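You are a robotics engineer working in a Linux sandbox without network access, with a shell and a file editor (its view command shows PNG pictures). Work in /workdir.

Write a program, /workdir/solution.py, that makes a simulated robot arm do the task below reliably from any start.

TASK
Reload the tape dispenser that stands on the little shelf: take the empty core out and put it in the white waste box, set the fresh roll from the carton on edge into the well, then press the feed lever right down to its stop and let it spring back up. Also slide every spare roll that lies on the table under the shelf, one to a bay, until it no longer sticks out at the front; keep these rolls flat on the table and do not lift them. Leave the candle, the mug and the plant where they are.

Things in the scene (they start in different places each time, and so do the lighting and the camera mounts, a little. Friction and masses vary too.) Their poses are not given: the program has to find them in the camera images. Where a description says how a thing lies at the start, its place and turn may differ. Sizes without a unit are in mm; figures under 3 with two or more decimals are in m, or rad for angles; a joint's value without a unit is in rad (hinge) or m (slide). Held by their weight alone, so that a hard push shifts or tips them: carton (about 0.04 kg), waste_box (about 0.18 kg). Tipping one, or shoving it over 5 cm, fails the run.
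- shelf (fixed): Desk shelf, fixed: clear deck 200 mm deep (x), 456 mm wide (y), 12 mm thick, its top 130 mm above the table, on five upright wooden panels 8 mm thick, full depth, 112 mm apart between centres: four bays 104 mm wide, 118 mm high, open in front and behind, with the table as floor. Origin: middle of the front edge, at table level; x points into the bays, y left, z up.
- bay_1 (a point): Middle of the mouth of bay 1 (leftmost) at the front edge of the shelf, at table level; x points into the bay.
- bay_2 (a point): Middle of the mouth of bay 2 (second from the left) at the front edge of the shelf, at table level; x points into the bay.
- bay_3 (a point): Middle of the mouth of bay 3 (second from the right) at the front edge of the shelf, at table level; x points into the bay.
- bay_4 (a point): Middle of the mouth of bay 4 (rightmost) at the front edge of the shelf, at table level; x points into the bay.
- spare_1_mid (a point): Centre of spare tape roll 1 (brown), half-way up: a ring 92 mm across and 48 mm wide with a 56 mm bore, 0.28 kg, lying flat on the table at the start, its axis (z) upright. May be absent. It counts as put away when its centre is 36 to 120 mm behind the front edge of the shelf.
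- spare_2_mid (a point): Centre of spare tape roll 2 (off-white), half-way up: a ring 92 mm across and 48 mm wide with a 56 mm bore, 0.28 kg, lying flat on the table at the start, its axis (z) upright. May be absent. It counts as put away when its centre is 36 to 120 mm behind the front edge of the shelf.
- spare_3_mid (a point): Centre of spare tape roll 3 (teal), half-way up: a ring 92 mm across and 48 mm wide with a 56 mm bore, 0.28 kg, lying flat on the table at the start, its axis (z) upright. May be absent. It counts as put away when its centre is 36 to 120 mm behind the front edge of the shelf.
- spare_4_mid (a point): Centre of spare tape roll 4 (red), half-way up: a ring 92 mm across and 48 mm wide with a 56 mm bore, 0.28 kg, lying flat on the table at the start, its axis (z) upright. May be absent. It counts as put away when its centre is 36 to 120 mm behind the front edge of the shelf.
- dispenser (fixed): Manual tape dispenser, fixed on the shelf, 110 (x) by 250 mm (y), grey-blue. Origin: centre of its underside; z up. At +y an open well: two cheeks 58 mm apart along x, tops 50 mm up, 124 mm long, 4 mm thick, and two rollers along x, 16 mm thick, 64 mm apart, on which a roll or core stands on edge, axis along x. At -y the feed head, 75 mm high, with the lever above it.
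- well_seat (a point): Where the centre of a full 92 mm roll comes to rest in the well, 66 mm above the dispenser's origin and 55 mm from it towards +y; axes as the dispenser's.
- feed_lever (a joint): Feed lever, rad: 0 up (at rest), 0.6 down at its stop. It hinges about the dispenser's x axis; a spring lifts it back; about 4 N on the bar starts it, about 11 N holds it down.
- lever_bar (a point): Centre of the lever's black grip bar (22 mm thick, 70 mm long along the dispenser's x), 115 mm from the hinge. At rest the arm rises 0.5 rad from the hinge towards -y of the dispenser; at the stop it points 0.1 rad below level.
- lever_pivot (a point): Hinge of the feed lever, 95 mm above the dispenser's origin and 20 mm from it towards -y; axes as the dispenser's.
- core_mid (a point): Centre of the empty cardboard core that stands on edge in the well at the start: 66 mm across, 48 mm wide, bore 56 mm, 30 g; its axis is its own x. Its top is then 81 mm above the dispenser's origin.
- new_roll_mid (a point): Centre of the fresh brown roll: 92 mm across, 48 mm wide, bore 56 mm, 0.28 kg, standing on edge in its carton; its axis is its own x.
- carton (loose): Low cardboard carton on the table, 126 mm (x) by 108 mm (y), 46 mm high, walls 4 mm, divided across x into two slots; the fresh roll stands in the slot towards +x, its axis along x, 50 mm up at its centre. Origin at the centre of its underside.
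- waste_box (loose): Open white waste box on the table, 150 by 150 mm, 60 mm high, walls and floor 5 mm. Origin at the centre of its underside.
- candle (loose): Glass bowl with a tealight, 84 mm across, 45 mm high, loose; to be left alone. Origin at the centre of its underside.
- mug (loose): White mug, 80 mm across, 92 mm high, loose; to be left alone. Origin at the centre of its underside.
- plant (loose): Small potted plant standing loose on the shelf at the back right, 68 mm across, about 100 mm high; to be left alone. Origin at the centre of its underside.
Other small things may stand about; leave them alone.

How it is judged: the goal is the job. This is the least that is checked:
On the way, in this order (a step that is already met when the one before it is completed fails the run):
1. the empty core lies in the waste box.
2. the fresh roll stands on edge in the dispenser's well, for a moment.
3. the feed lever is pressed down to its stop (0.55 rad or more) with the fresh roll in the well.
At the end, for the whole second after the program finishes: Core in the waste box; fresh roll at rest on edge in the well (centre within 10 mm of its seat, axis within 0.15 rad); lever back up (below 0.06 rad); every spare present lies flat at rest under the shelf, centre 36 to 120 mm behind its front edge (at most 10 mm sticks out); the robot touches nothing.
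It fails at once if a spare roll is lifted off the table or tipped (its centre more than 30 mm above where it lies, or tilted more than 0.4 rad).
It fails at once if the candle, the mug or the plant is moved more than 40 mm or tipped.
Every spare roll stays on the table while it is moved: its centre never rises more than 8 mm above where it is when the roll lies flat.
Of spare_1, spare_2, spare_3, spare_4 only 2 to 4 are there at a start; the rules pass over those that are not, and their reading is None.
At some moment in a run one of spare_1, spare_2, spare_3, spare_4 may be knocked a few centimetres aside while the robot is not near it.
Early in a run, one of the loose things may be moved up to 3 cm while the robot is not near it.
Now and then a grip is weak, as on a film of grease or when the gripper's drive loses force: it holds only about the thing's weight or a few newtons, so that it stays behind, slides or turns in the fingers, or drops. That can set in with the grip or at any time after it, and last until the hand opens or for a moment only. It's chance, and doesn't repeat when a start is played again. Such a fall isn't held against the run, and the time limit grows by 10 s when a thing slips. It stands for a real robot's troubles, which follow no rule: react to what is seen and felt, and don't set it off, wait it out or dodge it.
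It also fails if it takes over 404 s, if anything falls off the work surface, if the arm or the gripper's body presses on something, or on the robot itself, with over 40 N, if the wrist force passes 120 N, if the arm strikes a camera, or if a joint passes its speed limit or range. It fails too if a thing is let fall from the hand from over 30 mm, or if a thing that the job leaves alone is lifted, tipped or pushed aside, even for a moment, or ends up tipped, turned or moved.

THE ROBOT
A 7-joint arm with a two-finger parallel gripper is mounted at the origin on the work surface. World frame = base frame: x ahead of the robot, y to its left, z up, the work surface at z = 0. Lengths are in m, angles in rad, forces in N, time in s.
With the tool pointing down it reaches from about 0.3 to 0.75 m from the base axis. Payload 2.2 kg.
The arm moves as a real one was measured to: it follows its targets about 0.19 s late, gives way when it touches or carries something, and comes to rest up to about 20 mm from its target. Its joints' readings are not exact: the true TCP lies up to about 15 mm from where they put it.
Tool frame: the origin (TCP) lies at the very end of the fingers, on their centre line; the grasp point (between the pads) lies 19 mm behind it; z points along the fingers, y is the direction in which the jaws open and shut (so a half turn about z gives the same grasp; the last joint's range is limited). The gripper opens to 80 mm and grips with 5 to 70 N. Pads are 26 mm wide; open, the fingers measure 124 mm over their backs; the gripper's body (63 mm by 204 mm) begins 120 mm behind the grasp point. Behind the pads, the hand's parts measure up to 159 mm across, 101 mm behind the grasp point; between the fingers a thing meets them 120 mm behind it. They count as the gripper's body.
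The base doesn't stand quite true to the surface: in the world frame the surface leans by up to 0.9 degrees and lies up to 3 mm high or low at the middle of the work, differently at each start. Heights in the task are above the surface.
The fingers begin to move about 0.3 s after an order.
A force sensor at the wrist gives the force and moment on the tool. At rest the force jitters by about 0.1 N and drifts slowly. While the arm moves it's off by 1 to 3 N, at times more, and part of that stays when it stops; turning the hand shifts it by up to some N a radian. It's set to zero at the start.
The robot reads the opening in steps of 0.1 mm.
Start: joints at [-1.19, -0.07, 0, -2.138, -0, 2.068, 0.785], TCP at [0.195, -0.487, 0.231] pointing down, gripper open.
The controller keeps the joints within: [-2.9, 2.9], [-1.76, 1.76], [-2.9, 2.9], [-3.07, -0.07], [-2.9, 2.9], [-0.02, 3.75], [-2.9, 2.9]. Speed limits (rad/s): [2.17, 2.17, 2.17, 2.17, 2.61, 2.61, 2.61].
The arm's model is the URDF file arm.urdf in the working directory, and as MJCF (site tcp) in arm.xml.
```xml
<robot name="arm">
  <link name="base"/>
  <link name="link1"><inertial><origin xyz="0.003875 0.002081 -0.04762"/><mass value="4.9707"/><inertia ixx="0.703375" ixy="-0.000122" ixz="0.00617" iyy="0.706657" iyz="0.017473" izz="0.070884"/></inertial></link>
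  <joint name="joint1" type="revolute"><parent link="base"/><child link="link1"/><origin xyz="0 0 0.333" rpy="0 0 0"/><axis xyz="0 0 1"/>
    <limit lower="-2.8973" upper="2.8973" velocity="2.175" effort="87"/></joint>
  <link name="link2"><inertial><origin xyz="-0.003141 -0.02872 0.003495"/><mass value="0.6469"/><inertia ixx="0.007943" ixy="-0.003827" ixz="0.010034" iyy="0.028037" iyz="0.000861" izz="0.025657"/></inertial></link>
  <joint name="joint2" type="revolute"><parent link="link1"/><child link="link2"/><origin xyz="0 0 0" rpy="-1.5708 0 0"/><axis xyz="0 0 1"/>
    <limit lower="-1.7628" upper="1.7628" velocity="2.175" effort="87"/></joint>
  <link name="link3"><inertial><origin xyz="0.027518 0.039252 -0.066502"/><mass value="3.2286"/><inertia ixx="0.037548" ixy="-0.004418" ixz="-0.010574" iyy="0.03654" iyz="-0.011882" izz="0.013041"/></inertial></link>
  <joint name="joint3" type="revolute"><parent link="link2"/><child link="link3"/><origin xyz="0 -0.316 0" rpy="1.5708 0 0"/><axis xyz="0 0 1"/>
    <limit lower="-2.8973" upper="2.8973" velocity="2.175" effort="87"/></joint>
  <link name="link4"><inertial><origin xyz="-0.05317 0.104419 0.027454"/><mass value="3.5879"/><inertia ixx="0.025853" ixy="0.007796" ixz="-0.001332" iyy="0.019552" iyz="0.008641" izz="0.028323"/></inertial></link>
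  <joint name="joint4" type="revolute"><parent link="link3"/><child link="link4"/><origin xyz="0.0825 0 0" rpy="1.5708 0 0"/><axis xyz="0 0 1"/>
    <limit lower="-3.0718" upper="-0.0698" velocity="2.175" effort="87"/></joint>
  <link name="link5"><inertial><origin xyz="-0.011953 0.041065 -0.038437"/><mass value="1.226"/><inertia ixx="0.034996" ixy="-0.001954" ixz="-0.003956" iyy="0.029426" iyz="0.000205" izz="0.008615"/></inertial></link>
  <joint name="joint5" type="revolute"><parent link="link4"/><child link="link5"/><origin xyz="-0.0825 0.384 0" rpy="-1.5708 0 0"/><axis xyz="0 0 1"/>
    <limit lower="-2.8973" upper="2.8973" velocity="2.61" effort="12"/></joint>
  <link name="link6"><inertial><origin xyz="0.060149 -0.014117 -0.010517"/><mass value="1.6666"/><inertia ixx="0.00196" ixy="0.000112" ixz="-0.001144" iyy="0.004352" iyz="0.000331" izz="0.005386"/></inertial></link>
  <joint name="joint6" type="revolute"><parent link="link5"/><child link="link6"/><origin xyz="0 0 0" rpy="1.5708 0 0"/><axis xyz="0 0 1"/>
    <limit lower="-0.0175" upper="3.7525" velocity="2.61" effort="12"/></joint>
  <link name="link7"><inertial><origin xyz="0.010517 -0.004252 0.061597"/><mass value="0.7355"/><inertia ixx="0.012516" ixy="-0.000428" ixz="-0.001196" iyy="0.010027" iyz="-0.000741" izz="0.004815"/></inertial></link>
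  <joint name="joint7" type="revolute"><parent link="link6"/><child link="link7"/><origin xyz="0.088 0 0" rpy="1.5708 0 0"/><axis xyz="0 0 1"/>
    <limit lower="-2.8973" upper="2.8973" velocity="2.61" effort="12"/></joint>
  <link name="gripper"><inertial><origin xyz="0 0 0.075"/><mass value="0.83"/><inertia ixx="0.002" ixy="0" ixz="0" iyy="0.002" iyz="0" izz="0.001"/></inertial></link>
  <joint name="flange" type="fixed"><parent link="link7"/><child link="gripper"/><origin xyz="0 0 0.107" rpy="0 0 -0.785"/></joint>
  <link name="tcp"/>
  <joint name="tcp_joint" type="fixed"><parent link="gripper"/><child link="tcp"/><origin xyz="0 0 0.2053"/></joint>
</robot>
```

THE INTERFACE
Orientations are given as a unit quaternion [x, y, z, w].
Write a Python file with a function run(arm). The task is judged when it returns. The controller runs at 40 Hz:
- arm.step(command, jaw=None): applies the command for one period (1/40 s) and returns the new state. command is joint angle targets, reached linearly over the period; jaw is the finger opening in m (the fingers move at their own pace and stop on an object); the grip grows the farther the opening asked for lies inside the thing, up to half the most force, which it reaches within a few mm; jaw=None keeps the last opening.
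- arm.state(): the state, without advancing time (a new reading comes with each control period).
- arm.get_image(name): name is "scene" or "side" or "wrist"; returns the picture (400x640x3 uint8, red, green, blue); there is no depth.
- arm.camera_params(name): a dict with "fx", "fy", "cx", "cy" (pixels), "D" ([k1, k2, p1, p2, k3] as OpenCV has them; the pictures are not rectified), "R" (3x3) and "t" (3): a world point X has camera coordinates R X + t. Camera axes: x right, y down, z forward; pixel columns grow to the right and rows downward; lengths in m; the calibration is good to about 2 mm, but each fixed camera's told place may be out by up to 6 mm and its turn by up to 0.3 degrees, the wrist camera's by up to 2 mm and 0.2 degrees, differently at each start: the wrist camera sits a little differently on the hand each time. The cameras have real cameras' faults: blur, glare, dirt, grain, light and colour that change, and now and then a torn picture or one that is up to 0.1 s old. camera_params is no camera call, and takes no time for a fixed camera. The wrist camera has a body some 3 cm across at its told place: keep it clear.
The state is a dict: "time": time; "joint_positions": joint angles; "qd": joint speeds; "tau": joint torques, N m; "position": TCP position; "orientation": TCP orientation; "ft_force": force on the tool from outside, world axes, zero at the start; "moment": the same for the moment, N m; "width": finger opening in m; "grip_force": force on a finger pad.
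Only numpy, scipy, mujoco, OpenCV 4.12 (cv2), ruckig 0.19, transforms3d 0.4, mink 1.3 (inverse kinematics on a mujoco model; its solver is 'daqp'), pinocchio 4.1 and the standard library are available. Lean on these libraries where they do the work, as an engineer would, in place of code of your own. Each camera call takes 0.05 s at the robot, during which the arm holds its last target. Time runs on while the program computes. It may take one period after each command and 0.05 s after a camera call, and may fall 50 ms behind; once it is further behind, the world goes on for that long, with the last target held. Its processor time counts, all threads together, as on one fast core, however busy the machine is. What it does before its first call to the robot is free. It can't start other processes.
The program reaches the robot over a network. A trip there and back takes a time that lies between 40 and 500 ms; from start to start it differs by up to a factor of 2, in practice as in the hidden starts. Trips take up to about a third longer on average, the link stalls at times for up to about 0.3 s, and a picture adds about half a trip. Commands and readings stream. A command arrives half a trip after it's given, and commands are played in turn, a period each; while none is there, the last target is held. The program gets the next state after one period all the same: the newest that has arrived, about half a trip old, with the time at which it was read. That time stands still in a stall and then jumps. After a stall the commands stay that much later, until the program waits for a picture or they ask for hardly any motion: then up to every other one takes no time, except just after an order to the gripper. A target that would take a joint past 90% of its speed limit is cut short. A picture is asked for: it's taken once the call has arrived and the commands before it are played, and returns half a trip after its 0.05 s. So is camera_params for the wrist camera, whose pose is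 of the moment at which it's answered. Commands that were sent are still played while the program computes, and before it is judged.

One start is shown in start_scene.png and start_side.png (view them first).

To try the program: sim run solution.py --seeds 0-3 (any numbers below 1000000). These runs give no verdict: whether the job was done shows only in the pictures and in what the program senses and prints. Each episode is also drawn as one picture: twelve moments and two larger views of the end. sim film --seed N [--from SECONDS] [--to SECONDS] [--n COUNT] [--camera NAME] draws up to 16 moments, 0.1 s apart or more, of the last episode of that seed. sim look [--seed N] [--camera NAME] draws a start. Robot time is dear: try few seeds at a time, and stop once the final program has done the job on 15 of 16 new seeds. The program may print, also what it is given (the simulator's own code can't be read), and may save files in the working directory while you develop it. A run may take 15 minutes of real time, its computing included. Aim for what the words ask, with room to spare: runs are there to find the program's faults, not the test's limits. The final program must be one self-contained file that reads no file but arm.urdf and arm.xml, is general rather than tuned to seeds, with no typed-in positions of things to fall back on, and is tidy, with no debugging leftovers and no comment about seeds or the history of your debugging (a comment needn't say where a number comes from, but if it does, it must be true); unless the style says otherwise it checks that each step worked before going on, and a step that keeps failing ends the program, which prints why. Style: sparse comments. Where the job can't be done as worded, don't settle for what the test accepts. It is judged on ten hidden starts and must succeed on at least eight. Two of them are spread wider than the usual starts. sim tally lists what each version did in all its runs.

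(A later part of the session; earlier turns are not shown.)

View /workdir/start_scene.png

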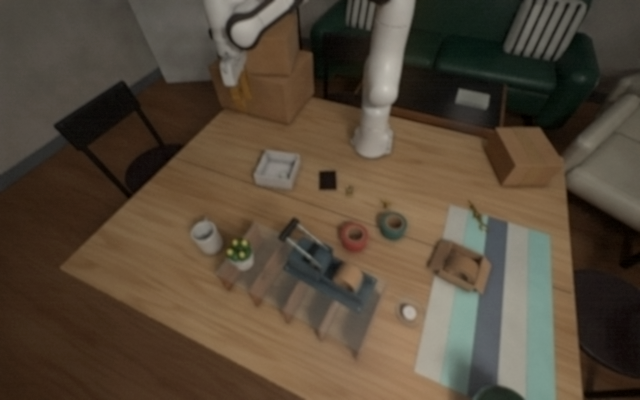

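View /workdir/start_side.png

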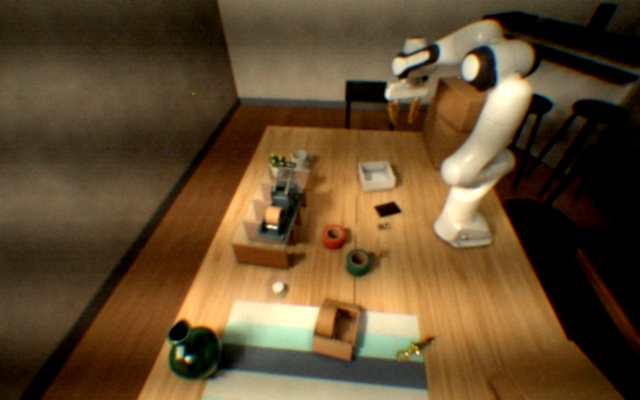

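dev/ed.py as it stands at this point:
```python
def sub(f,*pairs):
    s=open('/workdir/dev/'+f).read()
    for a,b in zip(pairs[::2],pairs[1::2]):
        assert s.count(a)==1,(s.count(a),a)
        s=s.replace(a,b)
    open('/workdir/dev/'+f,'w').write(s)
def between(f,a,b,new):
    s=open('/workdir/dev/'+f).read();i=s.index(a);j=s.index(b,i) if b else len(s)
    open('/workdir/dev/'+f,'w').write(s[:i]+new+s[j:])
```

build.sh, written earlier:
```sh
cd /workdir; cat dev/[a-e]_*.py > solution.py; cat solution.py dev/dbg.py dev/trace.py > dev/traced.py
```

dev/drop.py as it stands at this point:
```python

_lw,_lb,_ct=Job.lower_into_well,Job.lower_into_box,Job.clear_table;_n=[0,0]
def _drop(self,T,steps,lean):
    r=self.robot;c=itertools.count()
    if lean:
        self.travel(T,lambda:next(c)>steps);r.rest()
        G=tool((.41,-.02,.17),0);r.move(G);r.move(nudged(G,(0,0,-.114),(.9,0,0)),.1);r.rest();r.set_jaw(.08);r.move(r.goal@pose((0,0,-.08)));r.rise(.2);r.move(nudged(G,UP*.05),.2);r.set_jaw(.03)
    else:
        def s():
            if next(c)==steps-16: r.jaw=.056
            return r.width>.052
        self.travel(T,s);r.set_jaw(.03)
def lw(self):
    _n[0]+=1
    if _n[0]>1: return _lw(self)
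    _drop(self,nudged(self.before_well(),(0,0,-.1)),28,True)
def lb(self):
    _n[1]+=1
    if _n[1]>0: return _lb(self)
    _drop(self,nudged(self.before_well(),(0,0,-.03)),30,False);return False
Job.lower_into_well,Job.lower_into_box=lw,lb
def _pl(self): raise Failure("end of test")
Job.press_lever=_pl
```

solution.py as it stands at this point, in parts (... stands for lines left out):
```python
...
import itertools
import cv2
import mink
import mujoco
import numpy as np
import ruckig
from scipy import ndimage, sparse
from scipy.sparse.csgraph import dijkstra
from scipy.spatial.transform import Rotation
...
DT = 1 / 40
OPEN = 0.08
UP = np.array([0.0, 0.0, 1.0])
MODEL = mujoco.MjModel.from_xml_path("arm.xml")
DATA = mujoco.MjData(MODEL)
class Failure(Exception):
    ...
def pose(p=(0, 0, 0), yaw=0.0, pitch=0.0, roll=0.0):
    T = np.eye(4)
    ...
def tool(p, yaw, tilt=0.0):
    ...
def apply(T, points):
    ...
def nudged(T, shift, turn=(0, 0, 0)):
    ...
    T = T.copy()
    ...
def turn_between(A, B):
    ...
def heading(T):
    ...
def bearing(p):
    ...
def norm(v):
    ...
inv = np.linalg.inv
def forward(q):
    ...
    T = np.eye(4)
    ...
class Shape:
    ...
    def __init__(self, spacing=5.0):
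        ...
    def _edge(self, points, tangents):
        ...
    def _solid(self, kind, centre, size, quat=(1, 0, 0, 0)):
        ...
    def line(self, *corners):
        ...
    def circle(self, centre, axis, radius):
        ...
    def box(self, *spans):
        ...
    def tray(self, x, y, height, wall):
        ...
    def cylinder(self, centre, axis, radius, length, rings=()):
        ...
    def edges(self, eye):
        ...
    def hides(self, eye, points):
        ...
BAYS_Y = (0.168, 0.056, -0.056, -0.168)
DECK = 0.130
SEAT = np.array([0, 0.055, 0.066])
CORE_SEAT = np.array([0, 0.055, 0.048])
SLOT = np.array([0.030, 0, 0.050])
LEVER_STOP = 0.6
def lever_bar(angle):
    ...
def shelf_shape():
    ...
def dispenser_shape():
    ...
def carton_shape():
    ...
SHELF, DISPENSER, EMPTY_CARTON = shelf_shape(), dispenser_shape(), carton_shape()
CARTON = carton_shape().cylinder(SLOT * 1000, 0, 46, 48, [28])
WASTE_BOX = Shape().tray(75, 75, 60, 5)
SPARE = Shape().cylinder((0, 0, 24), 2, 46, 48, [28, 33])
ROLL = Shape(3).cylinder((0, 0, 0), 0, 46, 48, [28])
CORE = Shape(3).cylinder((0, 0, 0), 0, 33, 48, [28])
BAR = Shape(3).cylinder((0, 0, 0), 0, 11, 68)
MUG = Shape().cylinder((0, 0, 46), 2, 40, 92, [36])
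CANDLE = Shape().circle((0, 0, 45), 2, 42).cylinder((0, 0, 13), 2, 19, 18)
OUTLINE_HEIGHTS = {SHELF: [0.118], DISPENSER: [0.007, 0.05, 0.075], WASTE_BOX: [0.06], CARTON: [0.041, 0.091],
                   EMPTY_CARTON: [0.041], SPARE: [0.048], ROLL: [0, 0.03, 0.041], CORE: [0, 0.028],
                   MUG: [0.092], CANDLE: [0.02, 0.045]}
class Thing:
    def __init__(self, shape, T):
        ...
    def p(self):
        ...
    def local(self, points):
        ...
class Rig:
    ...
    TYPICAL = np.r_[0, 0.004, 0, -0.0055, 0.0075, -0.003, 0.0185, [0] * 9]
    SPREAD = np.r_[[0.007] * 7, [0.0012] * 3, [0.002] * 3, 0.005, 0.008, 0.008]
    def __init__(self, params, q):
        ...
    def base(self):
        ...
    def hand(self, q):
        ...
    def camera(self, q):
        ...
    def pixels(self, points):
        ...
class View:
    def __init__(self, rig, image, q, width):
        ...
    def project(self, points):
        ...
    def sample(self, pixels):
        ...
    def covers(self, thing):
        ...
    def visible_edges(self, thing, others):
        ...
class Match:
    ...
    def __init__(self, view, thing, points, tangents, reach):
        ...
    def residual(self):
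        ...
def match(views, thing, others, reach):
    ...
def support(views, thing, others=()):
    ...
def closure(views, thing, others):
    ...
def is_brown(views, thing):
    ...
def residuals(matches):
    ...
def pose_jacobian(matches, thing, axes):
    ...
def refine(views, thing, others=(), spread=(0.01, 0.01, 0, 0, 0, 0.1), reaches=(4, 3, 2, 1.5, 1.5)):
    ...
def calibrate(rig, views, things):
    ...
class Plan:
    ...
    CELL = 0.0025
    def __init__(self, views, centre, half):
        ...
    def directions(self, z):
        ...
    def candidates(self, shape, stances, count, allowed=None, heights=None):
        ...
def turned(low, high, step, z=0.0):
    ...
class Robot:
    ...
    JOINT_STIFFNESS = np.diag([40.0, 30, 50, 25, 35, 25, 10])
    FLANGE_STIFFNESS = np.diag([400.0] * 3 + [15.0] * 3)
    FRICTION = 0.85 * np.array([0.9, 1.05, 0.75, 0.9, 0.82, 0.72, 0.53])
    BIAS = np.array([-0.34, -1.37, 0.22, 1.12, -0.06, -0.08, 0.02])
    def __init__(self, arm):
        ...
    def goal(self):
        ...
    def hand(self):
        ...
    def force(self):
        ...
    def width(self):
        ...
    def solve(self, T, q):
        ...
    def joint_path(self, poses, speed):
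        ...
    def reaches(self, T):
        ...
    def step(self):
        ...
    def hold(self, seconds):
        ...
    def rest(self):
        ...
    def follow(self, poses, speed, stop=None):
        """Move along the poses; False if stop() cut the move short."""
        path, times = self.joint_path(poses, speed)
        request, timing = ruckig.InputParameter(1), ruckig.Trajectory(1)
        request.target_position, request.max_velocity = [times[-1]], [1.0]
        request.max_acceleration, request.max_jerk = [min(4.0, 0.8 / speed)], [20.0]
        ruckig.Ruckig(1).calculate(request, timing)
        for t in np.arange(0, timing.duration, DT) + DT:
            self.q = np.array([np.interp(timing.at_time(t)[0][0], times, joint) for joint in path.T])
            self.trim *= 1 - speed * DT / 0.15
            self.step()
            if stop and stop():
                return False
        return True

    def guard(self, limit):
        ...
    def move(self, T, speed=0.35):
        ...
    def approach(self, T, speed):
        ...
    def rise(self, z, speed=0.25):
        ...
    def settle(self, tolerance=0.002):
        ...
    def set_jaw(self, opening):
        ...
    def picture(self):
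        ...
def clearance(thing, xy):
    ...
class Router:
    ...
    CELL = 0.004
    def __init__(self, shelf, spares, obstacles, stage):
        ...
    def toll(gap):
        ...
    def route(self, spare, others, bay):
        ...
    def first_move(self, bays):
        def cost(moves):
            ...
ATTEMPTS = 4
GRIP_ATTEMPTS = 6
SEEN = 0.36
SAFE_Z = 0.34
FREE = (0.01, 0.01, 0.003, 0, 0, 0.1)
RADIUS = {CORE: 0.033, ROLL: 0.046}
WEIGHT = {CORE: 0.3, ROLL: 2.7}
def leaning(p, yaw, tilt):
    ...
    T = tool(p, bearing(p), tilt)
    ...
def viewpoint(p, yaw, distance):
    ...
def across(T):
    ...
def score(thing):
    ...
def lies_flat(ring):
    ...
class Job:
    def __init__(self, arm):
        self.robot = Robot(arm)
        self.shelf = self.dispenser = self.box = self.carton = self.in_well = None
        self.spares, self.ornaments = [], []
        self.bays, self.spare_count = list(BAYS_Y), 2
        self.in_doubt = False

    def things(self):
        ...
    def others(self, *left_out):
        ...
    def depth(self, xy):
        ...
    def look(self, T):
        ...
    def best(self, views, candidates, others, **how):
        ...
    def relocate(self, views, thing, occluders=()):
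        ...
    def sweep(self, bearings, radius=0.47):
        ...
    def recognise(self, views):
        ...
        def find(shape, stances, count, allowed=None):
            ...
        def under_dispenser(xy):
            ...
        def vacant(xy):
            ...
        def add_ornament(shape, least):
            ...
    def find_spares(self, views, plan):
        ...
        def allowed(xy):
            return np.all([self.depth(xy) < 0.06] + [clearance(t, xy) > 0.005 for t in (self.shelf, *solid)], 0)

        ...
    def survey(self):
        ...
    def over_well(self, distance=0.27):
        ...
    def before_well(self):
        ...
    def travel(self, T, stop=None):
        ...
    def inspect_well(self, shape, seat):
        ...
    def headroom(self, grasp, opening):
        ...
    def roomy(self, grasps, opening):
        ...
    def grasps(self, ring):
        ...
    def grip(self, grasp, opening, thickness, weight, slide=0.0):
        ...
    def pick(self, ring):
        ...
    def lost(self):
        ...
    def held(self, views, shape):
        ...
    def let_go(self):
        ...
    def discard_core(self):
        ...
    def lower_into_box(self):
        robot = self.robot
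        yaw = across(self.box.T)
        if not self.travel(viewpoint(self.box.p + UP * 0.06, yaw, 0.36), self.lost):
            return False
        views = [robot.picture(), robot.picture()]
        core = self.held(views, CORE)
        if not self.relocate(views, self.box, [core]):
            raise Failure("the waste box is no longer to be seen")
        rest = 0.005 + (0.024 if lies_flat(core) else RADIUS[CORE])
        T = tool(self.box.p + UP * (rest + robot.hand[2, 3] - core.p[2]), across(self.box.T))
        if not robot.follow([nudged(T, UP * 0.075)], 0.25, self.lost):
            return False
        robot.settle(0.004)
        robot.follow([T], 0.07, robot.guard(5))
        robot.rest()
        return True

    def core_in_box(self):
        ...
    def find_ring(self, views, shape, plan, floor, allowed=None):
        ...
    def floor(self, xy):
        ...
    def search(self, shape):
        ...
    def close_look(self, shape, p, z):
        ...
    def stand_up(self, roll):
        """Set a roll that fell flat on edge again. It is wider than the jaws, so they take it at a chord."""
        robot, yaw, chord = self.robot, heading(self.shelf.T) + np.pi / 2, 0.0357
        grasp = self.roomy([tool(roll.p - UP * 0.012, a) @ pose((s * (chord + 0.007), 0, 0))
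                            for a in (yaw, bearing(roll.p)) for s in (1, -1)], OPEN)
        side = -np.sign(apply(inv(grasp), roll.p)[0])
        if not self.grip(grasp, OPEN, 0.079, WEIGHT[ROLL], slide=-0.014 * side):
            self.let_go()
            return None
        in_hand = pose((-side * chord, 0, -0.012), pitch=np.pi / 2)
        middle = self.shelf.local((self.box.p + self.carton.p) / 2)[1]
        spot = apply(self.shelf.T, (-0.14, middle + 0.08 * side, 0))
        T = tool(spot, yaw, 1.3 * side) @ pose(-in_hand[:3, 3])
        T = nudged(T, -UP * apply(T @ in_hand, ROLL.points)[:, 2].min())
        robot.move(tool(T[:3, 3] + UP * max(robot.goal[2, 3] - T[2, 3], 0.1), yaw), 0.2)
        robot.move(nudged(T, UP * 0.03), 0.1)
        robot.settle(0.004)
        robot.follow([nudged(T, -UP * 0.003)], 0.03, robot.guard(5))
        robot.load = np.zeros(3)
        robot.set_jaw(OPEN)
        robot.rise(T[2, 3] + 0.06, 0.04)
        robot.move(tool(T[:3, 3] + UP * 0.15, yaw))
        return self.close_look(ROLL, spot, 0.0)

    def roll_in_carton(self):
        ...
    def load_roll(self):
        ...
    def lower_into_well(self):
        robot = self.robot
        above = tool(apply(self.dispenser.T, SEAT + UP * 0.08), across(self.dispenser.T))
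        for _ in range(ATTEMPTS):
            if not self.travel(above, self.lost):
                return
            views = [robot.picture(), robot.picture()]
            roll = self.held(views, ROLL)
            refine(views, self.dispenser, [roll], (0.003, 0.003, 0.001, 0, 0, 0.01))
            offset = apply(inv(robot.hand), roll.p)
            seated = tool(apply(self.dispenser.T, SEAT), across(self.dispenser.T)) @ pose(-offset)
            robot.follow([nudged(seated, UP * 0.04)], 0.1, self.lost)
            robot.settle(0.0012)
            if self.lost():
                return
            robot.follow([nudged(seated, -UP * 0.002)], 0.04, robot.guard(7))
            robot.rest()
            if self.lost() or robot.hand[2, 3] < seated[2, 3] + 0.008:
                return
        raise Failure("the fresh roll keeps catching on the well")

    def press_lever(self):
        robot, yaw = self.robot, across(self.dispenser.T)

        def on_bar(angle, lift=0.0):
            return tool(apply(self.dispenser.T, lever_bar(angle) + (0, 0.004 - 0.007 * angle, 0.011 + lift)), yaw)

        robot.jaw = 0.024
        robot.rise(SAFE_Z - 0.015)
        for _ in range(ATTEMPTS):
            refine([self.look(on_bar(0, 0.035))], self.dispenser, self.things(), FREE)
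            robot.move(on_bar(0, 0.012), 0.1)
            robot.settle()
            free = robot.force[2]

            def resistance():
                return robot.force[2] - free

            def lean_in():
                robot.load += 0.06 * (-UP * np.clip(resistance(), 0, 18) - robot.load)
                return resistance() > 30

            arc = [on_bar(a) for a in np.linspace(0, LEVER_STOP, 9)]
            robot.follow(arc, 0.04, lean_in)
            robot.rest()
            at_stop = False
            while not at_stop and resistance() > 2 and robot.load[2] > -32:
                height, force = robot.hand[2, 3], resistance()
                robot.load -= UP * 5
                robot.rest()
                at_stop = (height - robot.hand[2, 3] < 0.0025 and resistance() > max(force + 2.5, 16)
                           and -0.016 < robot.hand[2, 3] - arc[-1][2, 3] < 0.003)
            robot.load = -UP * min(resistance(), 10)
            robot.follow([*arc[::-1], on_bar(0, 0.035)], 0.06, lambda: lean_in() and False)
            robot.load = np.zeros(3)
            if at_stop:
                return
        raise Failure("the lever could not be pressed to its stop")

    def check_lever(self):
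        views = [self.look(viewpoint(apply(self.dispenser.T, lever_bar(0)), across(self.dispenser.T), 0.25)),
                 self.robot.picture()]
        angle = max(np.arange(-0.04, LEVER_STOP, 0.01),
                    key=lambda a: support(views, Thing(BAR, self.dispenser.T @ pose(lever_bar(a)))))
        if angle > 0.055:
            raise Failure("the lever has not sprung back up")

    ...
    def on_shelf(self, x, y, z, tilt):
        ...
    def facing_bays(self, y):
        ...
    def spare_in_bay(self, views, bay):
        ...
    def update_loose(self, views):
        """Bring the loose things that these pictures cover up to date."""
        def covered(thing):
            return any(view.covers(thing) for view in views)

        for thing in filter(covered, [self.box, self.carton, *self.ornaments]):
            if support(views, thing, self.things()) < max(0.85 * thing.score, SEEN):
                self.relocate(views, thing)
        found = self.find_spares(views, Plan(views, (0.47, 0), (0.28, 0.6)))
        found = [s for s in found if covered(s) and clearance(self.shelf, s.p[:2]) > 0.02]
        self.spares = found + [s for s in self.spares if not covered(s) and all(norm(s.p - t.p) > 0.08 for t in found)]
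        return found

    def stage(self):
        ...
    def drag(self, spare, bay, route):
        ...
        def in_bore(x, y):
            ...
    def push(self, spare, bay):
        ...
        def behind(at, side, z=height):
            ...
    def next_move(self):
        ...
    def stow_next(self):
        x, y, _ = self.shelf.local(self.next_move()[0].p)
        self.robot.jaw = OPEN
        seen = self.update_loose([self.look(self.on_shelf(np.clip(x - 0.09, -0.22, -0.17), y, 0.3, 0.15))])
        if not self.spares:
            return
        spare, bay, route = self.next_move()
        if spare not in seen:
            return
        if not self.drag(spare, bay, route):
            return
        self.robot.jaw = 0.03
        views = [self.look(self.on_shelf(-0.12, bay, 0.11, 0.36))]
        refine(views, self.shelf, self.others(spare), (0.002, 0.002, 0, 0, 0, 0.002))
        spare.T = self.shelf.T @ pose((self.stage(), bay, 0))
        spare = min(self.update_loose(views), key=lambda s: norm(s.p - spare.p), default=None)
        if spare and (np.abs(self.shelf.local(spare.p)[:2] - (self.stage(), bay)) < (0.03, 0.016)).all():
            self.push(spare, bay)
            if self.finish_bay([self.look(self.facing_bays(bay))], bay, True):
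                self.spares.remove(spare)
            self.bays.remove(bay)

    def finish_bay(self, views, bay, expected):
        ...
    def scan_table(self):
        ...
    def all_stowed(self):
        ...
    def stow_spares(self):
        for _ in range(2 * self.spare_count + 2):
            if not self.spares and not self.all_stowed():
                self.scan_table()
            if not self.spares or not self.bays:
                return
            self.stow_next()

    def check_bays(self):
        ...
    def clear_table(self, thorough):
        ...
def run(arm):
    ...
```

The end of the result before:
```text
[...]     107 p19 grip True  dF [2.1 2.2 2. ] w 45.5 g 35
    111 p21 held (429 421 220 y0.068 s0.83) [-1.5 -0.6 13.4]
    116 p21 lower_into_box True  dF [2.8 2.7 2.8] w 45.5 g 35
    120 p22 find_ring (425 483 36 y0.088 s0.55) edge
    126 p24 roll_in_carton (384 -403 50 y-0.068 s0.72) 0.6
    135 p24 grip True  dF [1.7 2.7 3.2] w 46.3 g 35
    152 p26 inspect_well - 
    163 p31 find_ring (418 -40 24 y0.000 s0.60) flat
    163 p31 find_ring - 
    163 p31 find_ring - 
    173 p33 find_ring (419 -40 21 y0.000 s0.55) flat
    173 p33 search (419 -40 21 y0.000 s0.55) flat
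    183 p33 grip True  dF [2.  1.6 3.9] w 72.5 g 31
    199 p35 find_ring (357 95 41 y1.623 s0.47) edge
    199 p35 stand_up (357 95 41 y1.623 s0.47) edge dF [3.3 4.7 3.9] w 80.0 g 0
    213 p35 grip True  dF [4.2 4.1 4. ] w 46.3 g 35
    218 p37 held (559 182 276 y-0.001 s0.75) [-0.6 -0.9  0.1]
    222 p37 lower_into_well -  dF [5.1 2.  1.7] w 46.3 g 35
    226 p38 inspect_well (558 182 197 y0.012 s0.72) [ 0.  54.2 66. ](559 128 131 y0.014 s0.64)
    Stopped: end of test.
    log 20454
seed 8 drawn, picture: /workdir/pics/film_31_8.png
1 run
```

```bash
cd /workdir/dev; python - <<'E'
from ed import *
f='e_task.py'
sub(f,'OPEN, 0.079,','OPEN, 0.075,',
'''        if not robot.follow([nudged(T, UP * 0.075)], 0.25, self.lost):
            return False
        robot.settle(0.004)
        robot.follow([T], 0.07, robot.guard(5))
        robot.rest()
        return True
''','''        for _ in range(ATTEMPTS):
            if not robot.follow([nudged(T, UP * 0.075)], 0.25, self.lost):
                return False
            robot.settle(0.004)
            if robot.approach(T, 0.07):
                return True
        raise Failure("the core keeps catching on the waste box")
''',
'''            return np.all([self.depth(xy) < 0.06] + [clearance(t, xy) > 0.005 for t in (self.shelf, *solid)], 0)''',
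'''            return np.all([self.depth(xy) < 0.05] + [clearance(t, xy) > 0.005 for t in solid], 0)''',
'''        found = self.find_spares(views, Plan(views, (0.47, 0), (0.28, 0.6)))
        found = [s for s in found if covered(s) and clearance(self.shelf, s.p[:2]) > 0.02]
''','''        found = list(filter(covered, self.find_spares(views, Plan(views, (0.47, 0), (0.28, 0.6)))))
        places = [self.shelf.local(s.p) for s in found]
        self.half_filled = [b for b in BAYS_Y for x, y, _ in places if -0.02 < x < 0.04 and abs(y - b) < 0.018]
        found = [s for s in found if clearance(self.shelf, s.p[:2]) > 0.02]
''','''        self.in_doubt = False
''','''        self.half_filled, self.in_doubt = [], False
''','''        if not self.spares:
            return
        spare, bay''','''        if self.half_filled or not self.spares:
            return
        spare, bay''','''            if not self.spares or not self.bays:
''','''            while self.half_filled:
                bay = self.half_filled.pop()
                if self.finish_bay([self.look(self.facing_bays(bay))], bay, False) and bay in self.bays:
                    self.bays.remove(bay)
            if not self.spares or not self.bays:
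''')
between(f,'    def press_lever','    def check_lever','''    def on_bar(self, angle, lift=0.0):
        # The bar rolls under the fingertips as it goes down.
        touch = lever_bar(angle) + (0, 0.004 - 0.007 * angle, 0.011 + lift)
        return tool(apply(self.dispenser.T, touch), across(self.dispenser.T))

    def stroke_lever(self):
        """Press the lever and let it rise; True if a hard stop was felt at the right height."""
        robot, free = self.robot, self.robot.force[2]

        def resistance():
            return robot.force[2] - free

        def match_spring():
            robot.load += 0.06 * (-UP * np.clip(resistance(), 0, 16) - robot.load)

        arc = [self.on_bar(a) for a in np.linspace(0, LEVER_STOP, 9)]
        robot.follow(arc, 0.04, match_spring)
        robot.rest()
        at_stop = False
        while not at_stop and resistance() > 3 and robot.load[2] > -30:
            height, force = robot.hand[2, 3], resistance()
            robot.load -= UP * 5
            robot.rest()
            at_stop = (height - robot.hand[2, 3] < 0.0025 and resistance() > max(force + 2.5, 16)
                       and -0.016 < robot.hand[2, 3] - arc[-1][2, 3] < 0.003)
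        robot.load = -UP * np.clip(resistance(), 0, 10)
        robot.follow([*arc[::-1], self.on_bar(0, 0.035)], 0.06, match_spring)
        robot.load = np.zeros(3)
        robot.rest()
        return at_stop

    def press_lever(self):
        robot = self.robot
        robot.jaw = 0.024
        robot.rise(self.on_bar(0, 0.035)[2, 3])
        for _ in range(ATTEMPTS):
            refine([self.look(self.on_bar(0, 0.035))], self.dispenser, self.things(), FREE)
            robot.move(self.on_bar(0, 0.012), 0.1)
            robot.settle()
            if self.stroke_lever():
                return
        raise Failure("the lever could not be pressed to its stop")

''')
s=open(f).read().replace('self.bays','self.free_bays');open(f,'w').write(s)
sub('d_motion.py','"""Move along the poses; False if stop() cut the move short."""','"""Move along the poses, calling stop() every period; False if it cut the move short."""')
E
cat > short.py <<'E'

_pp=Job.push;_c=[0]
def pp(self,spare,bay):
    _c[0]+=1
    if _c[0] not in (1,3): return _pp(self,spare,bay)
    r=self.robot;g=r.guard;lim=-.05 if _c[0]==1 else -.02
    r.guard=lambda l:(lambda:self.shelf.local(r.goal[:3,3])[0]>lim) if l==14 else g(l)
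    _pp(self,spare,bay);r.guard=g
    if _c[0]==1: r.move(self.facing_bays(bay));raise KeyError
_sn=Job.stow_next
def sn(self):
    try:_sn(self)
    except KeyError: print('left half in')
def _e(self): raise Failure('end of test')
Job.push,Job.stow_next,Job.discard_core=pp,sn,_e
E
sh build.sh; cd ..; cat dev/traced.py dev/short.py > dev/shorted.py; sim run dev/shorted.py --seeds 11; sed -n '/^# -* job/,$p' solution.py | head -330
```

```text
seed 11: ran (133.15 s, 18.7 s of it while the program computed)
  peaks (forces smoothed over 0.04 s; joint_speed as a share of its limit): {'wrist_N': 2.91, 'joint_speed': 0.57}
  printed:
    33 p6 survey - [(586 -121 0 y-0.079 s0.55) (650 -59 130 y-0.168 s0.58) (388 290 0 y0.021 s0.77) (418 -432 0 y0.244 s0.55) (660 -6 178 y-0.169 s0.00) (450 98 0 y0.007 s0.78) (556 288 0 y0.004 s0.74) (495 -172 0 y0.002 s0.69) (621 -462 0 y0.000 s0.64) (691 362 0 y0.001 s0.52)][-0.   7.4 -2.1 -3.5  7.6 -4.5 18.   0.9  0.5 -1.8  1.6  2.8 -0.2  9.3  3.9 10.9]
       hover 0.53 1.2
    53 p11 drag True  dF [2.7 1.8 2.5] w 12.0 g 0
    60 p12 push - [-50.9 -58.    0. ](587 -121 0 y-0.081 s0.59) dF [2.4 1.6 1.6] w 30.0 g 0
    left half in
    66 p14 spare_in_bay (585 -180 0 y-0.081 s0.56) [  3.2 -58.5   0. ]
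    72 p14 push - [  3.2 -58.5   0. ](587 -121 0 y-0.081 s0.59) dF [2.2 1.6 1.9] w 30.0 g 0
    74 p15 spare_in_bay (643 -182 0 y-0.081 s0.34) [ 60.4 -56.6   0. ]
       hover 0.64 0.6
    88 p17 drag True  dF [2.  2.1 2.6] w 12.0 g 0
    96 p18 push - [-48.3  56.    0. ](587 -121 0 y-0.081 s0.59) dF [1.8 1.3 1.5] w 30.0 g 0
    98 p19 spare_in_bay (626 -66 0 y-0.081 s0.52) [34.5 57.7  0. ]
    104 p19 push - [34.5 57.7  0. ](587 -121 0 y-0.081 s0.59) dF [2.7 2.1 1.5] w 30.0 g 0
    106 p20 spare_in_bay (653 -68 0 y-0.081 s0.40) [61.7 57.5  0. ]
       hover 0.64 0.8
    121 p22 drag True  dF [1.9 2.8 4.5] w 12.0 g 0
    130 p23 push - [-49.8 169.1   0. ](587 -121 0 y-0.078 s0.48) dF [2.4 1.4 1.7] w 30.0 g 0
    132 p24 spare_in_bay (661 43 0 y-0.078 s0.39) [ 61.5 169.1   0. ]
    Stopped: end of test.
    log 20664
seed 11 drawn, picture: /workdir/pics/film_32_11.png
1 run
# --------------------------------------------------------------------- job

ATTEMPTS = 4
GRIP_ATTEMPTS = 6
SEEN = 0.36
SAFE_Z = 0.34
FREE = (0.01, 0.01, 0.003, 0, 0, 0.1)
RADIUS = {CORE: 0.033, ROLL: 0.046}
WEIGHT = {CORE: 0.3, ROLL: 2.7}


def leaning(p, yaw, tilt):
    """Tool pose tilted towards yaw, as far as leaves the wrist clear of the base.

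    The fingers stay in the arm's plane, since the wrist is near a singularity there.
    """
    tilt = np.arctan(np.tan(tilt) / max(np.cos(bearing(p) - yaw), 0.8))
    while tilt > 0:
        out = norm(p[:2]) - 0.312 * np.sin(tilt) - 0.088 * np.cos(tilt)
        up = p[2] + 0.312 * np.cos(tilt) - 0.088 * np.sin(tilt) - 0.333
        if out > 0.17 and np.hypot(out, max(up, 0)) > 0.238:
            break
        tilt -= 0.005
    T = tool(p, bearing(p), tilt)
    ahead = T[:2, :2].T @ (np.cos(yaw), np.sin(yaw))
    return T @ pose(yaw=bearing(ahead))


def viewpoint(p, yaw, distance):
    """Tool pose that shows p in the upper part of the picture, clear of the fingers."""
    return tool(p, yaw) @ pose((-0.06, 0, 0.185 - distance))


def across(T):
    """Yaw at which the jaws close along the x axis of T, within the last joint's range."""
    middle = bearing(T[:3, 3]) + 1.5
    return middle + (heading(T) - middle) % np.pi - np.pi / 2


def score(thing):
    return thing.score


def lies_flat(ring):
    return abs(ring.T[2, 0]) > 0.7


class Job:
    def __init__(self, arm):
        self.robot = Robot(arm)
        self.shelf = self.dispenser = self.box = self.carton = self.in_well = None
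        self.spares, self.ornaments = [], []
        self.free_bays, self.spare_count = list(BAYS_Y), 2
        self.half_filled, self.in_doubt = [], False

    def things(self):
        known = [self.shelf, self.dispenser, self.box, self.carton, self.in_well, *self.spares, *self.ornaments]
        return [t for t in known if t]

    def others(self, *left_out):
        return [t for t in self.things() if t not in left_out]

    def depth(self, xy):
        return (xy - self.shelf.p[:2]) @ self.shelf.T[:2, 0]

    def look(self, T):
        self.robot.move(T)
        return self.robot.picture()

    def best(self, views, candidates, others, **how):
        return max((refine(views, t, others, **how) for t in candidates), key=score, default=None)

    def relocate(self, views, thing, occluders=()):
        """Find a loose thing again near where it was; False if it is not seen there."""
        plan = Plan(views, thing.p[:2], (0.18, 0.18))
        yaw = heading(thing.T)
        stances = [pose()] if thing in self.ornaments else turned(yaw - 0.35, yaw + 0.36, 0.07)
        candidates = plan.candidates(thing.shape, stances, 3, lambda xy: norm(xy - thing.p[:2]) < 0.07)
        found = self.best(views, [Thing(thing.shape, thing.T), *candidates], [*self.others(thing), *occluders])
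        if found.score > 0.8 * SEEN:
            thing.T, thing.score = found.T, found.score
        return found.score > 0.8 * SEEN

    def sweep(self, bearings, radius=0.47):
        self.robot.jaw = OPEN
        if bearing(self.robot.goal[:3, 3]) > 0:
            bearings = bearings[::-1]
        return [self.look(leaning((radius * np.cos(a), radius * np.sin(a), 0.42), 0.8 * a, 0.2)) for a in bearings]

    def recognise(self, views):
        plan = Plan(views, (0.5, 0), (0.38, 0.7))
        self.shelf = self.dispenser = self.box = self.carton = self.in_well = None
        self.spares, self.ornaments = [], []

        def find(shape, stances, count, allowed=None):
            return self.best(views, plan.candidates(shape, stances, count, allowed), self.things())

        def under_dispenser(xy):
            local = (xy - self.dispenser.p[:2]) @ self.dispenser.T[:2, :2]
            return (np.abs(local - (-0.06, -0.04)) < (0.05, 0.075)).all(-1)

        def vacant(xy):
            return np.min([clearance(t, xy) for t in self.others(self.dispenser, self.in_well)], 0) > 0.03

        def add_ornament(shape, least):
            ornament = find(shape, [pose()], 6, lambda xy: vacant(xy) & (self.depth(xy) < 0.2))
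            if ornament and ornament.score > least:
                self.ornaments.append(ornament)

        self.dispenser = find(DISPENSER, turned(-0.7, 0.7, 0.05, DECK), 4)
        if self.dispenser:
            self.in_well = Thing(CORE, self.dispenser.T @ pose(CORE_SEAT))
            yaw = heading(self.dispenser.T)
            self.shelf = find(SHELF, turned(yaw - 0.3, yaw + 0.3, 0.025), 4, under_dispenser)
        if not self.shelf:
            raise Failure("the shelf and the dispenser are not to be seen")
        depths = [Thing(SHELF, self.shelf.T @ pose((x, 0, 0))) for x in np.arange(-0.06, 0.061, 0.004)]
        self.shelf = refine(views, max(depths, key=lambda t: support(views, t, [self.dispenser])), [self.dispenser])
        self.box = find(WASTE_BOX, turned(-np.pi / 4, np.pi / 4, 0.07), 4, vacant)
        self.carton = find(CARTON, turned(-np.pi, np.pi, 0.1), 5, vacant)
        add_ornament(MUG, 0.45)
        self.spares = self.find_spares(views, plan)
        add_ornament(CANDLE, 0.25)

    def find_spares(self, views, plan):
        others = self.others(*self.spares)
        solid = [t for t in others if t in (self.box, self.carton) or t.shape is MUG]

        def allowed(xy):
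            return np.all([self.depth(xy) < 0.05] + [clearance(t, xy) > 0.005 for t in solid], 0)

        found = []
        candidates = plan.candidates(SPARE, [pose()], 9, allowed) + [Thing(SPARE, s.T) for s in self.spares]
        for spare in sorted((refine(views, t, others) for t in candidates), key=lambda t: -t.score):
            if spare.score > SEEN and all(norm(spare.p - t.p) > 0.08 for t in found):
                found.append(spare)
        return found

    def survey(self):
        views = self.sweep([-0.85, -0.45, 0.0, 0.4, 0.8])
        for _ in range(2):
            self.recognise(views)
            calibrate(self.robot.rig, views, self.things())
        for name in ("shelf", "dispenser", "box", "carton"):
            if not getattr(self, name) or getattr(self, name).score < 0.2:
                raise Failure(f"the {name} is not to be seen")
        views.append(self.look(self.over_well(0.36)))
        self.robot.move(nudged(self.facing_bays(0), UP * 0.2))
        views.append(self.look(self.facing_bays(0)))
        calibrate(self.robot.rig, views, self.things())

    # ---- dispenser

    def over_well(self, distance=0.27):
        return viewpoint(apply(self.dispenser.T, SEAT - (0, 0.03, 0)), across(self.dispenser.T), distance)

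    def before_well(self):
        return tool(apply(self.dispenser.T, (-0.16, SEAT[1], 0.15)), across(self.dispenser.T))

    def travel(self, T, stop=None):
        """Go to T, entering and leaving the space over the shelf in front of the well."""
        robot = self.robot
        ends = np.array([robot.goal[:2, 3], T[:2, 3]])
        far = norm(ends[1] - ends[0]) > 0.12
        via = [nudged(robot.goal, UP * (0.19 - robot.goal[2, 3]))] if far and robot.goal[2, 3] < 0.17 else []
        if (far or robot.goal[2, 3] < 0.18) and clearance(self.shelf, np.linspace(*ends, 30)).min() < 0.05:
            via += [self.before_well()] * bool(norm(self.before_well()[:2, 3] - ends[0]) > 0.01)
        return all(robot.follow([X], 0.3, stop) for X in [*via, T])

    def inspect_well(self, shape, seat):
        """Look into the well; the ring that stands in it, if there is one."""
        self.travel(self.over_well())
        for _ in range(2):
            views = [self.robot.picture()]
            ring = Thing(shape, self.dispenser.T @ pose(seat))
            refine(views, self.dispenser, [ring], FREE)
            ring.T = self.dispenser.T @ pose(seat)
            refine(views, ring, [self.dispenser], (0.005, 0.005, 0, 0, 0, 0.05), (8, 6, 4, 2, 1.5))
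            if ring.score > SEEN and is_brown(views, ring) and norm(self.dispenser.local(ring.p) - seat) < 0.008:
                return ring
        return None

    def headroom(self, grasp, opening):
        """Least distance from the hand to the fixtures and ornaments on its way to the grasp."""
        hand = [(x, y, z) for x in (-0.032, 0.032) for y in np.linspace(-0.102, 0.102, 9) for z in (-0.139, -0.2)]
        hand += [(x, s * (opening / 2 + 0.33 * d), -d) for x in (-0.013, 0.013) for s in (-1, 1)
                 for d in np.linspace(0, 0.12, 9)]
        hand += [(0.088, -0.013, -0.17)]
        points = np.vstack([apply(grasp, np.array(hand) - UP * back) for back in np.linspace(0, 0.15, 11)])
        blocks = [(self.shelf, (0.012, -0.228, 0), (0.2, 0.228, DECK)),
                  (self.shelf, (0, -0.228, 0.118), (0.2, 0.228, DECK)),
                  *((self.shelf, (0, y - 0.004, 0), (0.2, y + 0.004, DECK)) for y in np.linspace(-0.224, 0.224, 5)),
                  (self.dispenser, (-0.055, -0.125, 0), (0.055, 0.125, 0.007)),
                  (self.dispenser, (-0.033, -0.007, 0), (0.033, 0.117, 0.05)),
                  (self.dispenser, (-0.046, -0.135, 0), (0.046, -0.005, 0.165))]
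        gaps = [norm(t.local(points) - np.clip(t.local(points), low, high)) for t, low, high in blocks]
        gaps += [np.maximum(norm(points[:, :2] - t.p[:2]) - 0.045, points[:, 2] - 0.095) for t in self.ornaments]
        return np.min(gaps)

    def roomy(self, grasps, opening):
        for margin, T in itertools.product((0.005, 0.002), grasps):
            if self.headroom(T, opening) > margin and self.robot.reaches(T):
                return T
        raise Failure("the core or the fresh roll lies where the hand cannot get at it")

    def grasps(self, ring):
        """An upright ring is taken by its faces, a core that lies flat across its diameter."""
        if lies_flat(ring):
            return [tool(ring.p, across(self.shelf.T)), *(tool(ring.p, bearing(ring.p), t) for t in (0, 0.3, 0.6))]
        depth = 0.008 if ring.shape is CORE else 0.005
        return [tool(ring.p, across(ring.T) - flip, tilt) @ pose((0, 0, -back))
                for tilt in (0, 0.4, -0.4, 0.8) for back in (depth, depth + 0.01) for flip in (0, np.pi)]

    def grip(self, grasp, opening, thickness, weight, slide=0.0):
        """Close on a ring and lift it; False if it did not come along."""
        robot = self.robot
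        above, clear = grasp @ pose((0, 0, -0.06)), grasp @ pose((0, 0, -0.07 if grasp[2, 3] > DECK else -0.13))
        robot.jaw = opening
        if norm(turn_between(robot.goal, grasp)) > 0.2:
            robot.move(nudged(clear, UP * max(0, robot.goal[2, 3] - clear[2, 3])))
            robot.move(clear)
        robot.move(above)
        robot.settle()
        gripped = robot.approach(grasp, 0.06)
        if gripped:
            robot.move(grasp @ pose((slide, 0, 0)), 0.02)
            robot.settle()
            robot.set_jaw(thickness - 0.018)
            gripped = abs(robot.width - thickness) < 0.008 and robot.state["grip_force"] > 25
        if gripped:
            robot.load = UP * weight
        else:
            robot.set_jaw(opening)
        robot.move(clear, 0.1)
        robot.rest()
        return gripped and not self.lost()

    def pick(self, ring):
        thickness, opening = (0.066, OPEN) if lies_flat(ring) else (0.048, 0.072)
        return self.grip(self.roomy(self.grasps(ring), opening), opening, thickness, WEIGHT[ring.shape])

    def lost(self):
        return self.robot.width < self.robot.jaw + 0.006

    def held(self, views, shape):
        """The ring between the fingers, where the pictures show it."""
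        hand = self.robot.hand
        turn = (0, np.pi / 2) if self.robot.width > 0.056 else (np.pi / 2, 0)
        guesses = [Thing(shape, hand @ pose((x, 0, z), *turn)) for x in (0, -0.01, 0.01) for z in (0.005, 0.022)]
        return self.best(views, guesses, (), spread=(0.01, 0.01, 0.01, 0, 0, 0.01), reaches=(8, 6, 4, 2, 1.5))

    def let_go(self):
        robot = self.robot
        robot.load = np.zeros(3)
        robot.set_jaw(np.clip(robot.width + 0.016, 0.068, OPEN))
        robot.rise(0.28 if clearance(self.shelf, robot.goal[:2, 3]) == 0 else 0.13, 0.15)
        robot.jaw = OPEN

    def discard_core(self):
        self.robot.jaw = OPEN
        self.robot.rise(0.26)
        self.robot.move(self.before_well())
        for _ in range(GRIP_ATTEMPTS):
            core = self.inspect_well(CORE, CORE_SEAT) or self.search(CORE)
            if not core:
                continue
            if clearance(self.box, core.p[:2]) == 0:
                return
            self.in_well = None
            lowered = self.pick(core) and self.lower_into_box()
            self.let_go()
            if lowered and self.core_in_box():
                return
        raise Failure("the core could not be put in the waste box")

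    def lower_into_box(self):
        robot = self.robot
        yaw = across(self.box.T)
        if not self.travel(viewpoint(self.box.p + UP * 0.06, yaw, 0.36), self.lost):
            return False
        views = [robot.picture(), robot.picture()]
        core = self.held(views, CORE)
        if not self.relocate(views, self.box, [core]):
            raise Failure("the waste box is no longer to be seen")
        rest = 0.005 + (0.024 if lies_flat(core) else RADIUS[CORE])
        T = tool(self.box.p + UP * (rest + robot.hand[2, 3] - core.p[2]), across(self.box.T))
        for _ in range(ATTEMPTS):
            if not robot.follow([nudged(T, UP * 0.075)], 0.25, self.lost):
                return False
            robot.settle(0.004)
            if robot.approach(T, 0.07):
                return True
        raise Failure("the core keeps catching on the waste box")

    def core_in_box(self):
        views = [self.look(viewpoint(self.box.p + UP * 0.04, across(self.box.T), 0.33))]
        core = self.find_ring(views, CORE, Plan(views, self.box.p[:2], (0.12, 0.12)), 0.005)
        return core and clearance(self.box, core.p[:2]) == 0

    def find_ring(self, views, shape, plan, floor, allowed=None):
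        candidates = plan.candidates(shape, turned(0, np.pi, 0.15, floor + RADIUS[shape]), 8, allowed)
        candidates += plan.candidates(shape, [pose(UP * (floor + 0.024), pitch=np.pi / 2)], 5, allowed, [0.024])
        for ring in candidates:
            refine(views, ring, self.things(), (0.01, 0.01, 0.001, 0, 0, 0.1), (6, 4, 3, 2, 1.5))
            ring.score = closure(views, ring, self.things())
        return max((r for r in candidates if r.score > 0.25 and is_brown(views, r)), key=score, default=None)

    def floor(self, xy):
        """Height at which a dropped ring would rest; nan on the rest of the dispenser."""
        local = np.abs((xy - self.dispenser.p[:2]) @ self.dispenser.T[:2, :2])
        return np.select([norm(xy - apply(self.dispenser.T, SEAT)[:2]) < 0.04, (local < (0.07, 0.14)).all(-1),
                          clearance(self.shelf, xy) == 0], [DECK + 0.05, np.nan, DECK], 0.0)

    def search(self, shape):
        """Look over the table and the shelf for a ring that was dropped."""
        self.robot.rise(SAFE_Z)
        views = self.sweep([-0.8, -0.4, 0.0, 0.4, 0.8])
        plan = Plan(views, (0.48, 0), (0.34, 0.7))
        found = [(self.find_ring(views, shape, plan, z, lambda xy: self.floor(xy) == z), z)
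                 for z in (0.0, DECK, DECK + 0.05)]
        ring, z = max(found, key=lambda f: f[0].score if f[0] else 0)
        return ring and self.close_look(shape, ring.p, z)

    def close_look(self, shape, p, z):
        self.robot.jaw = OPEN
        views = [self.look(leaning(apply(pose(yaw=a), (*0.85 * p[:2], SAFE_Z)), bearing(p), 0.1)) for a in (0.2, 0)]
        return self.find_ring(views, shape, Plan(views, p[:2], (0.18, 0.18)), z,
                              lambda xy: (norm(xy - p[:2]) < 0.1) & (self.floor(xy) == z))

    def stand_up(self, roll):
```

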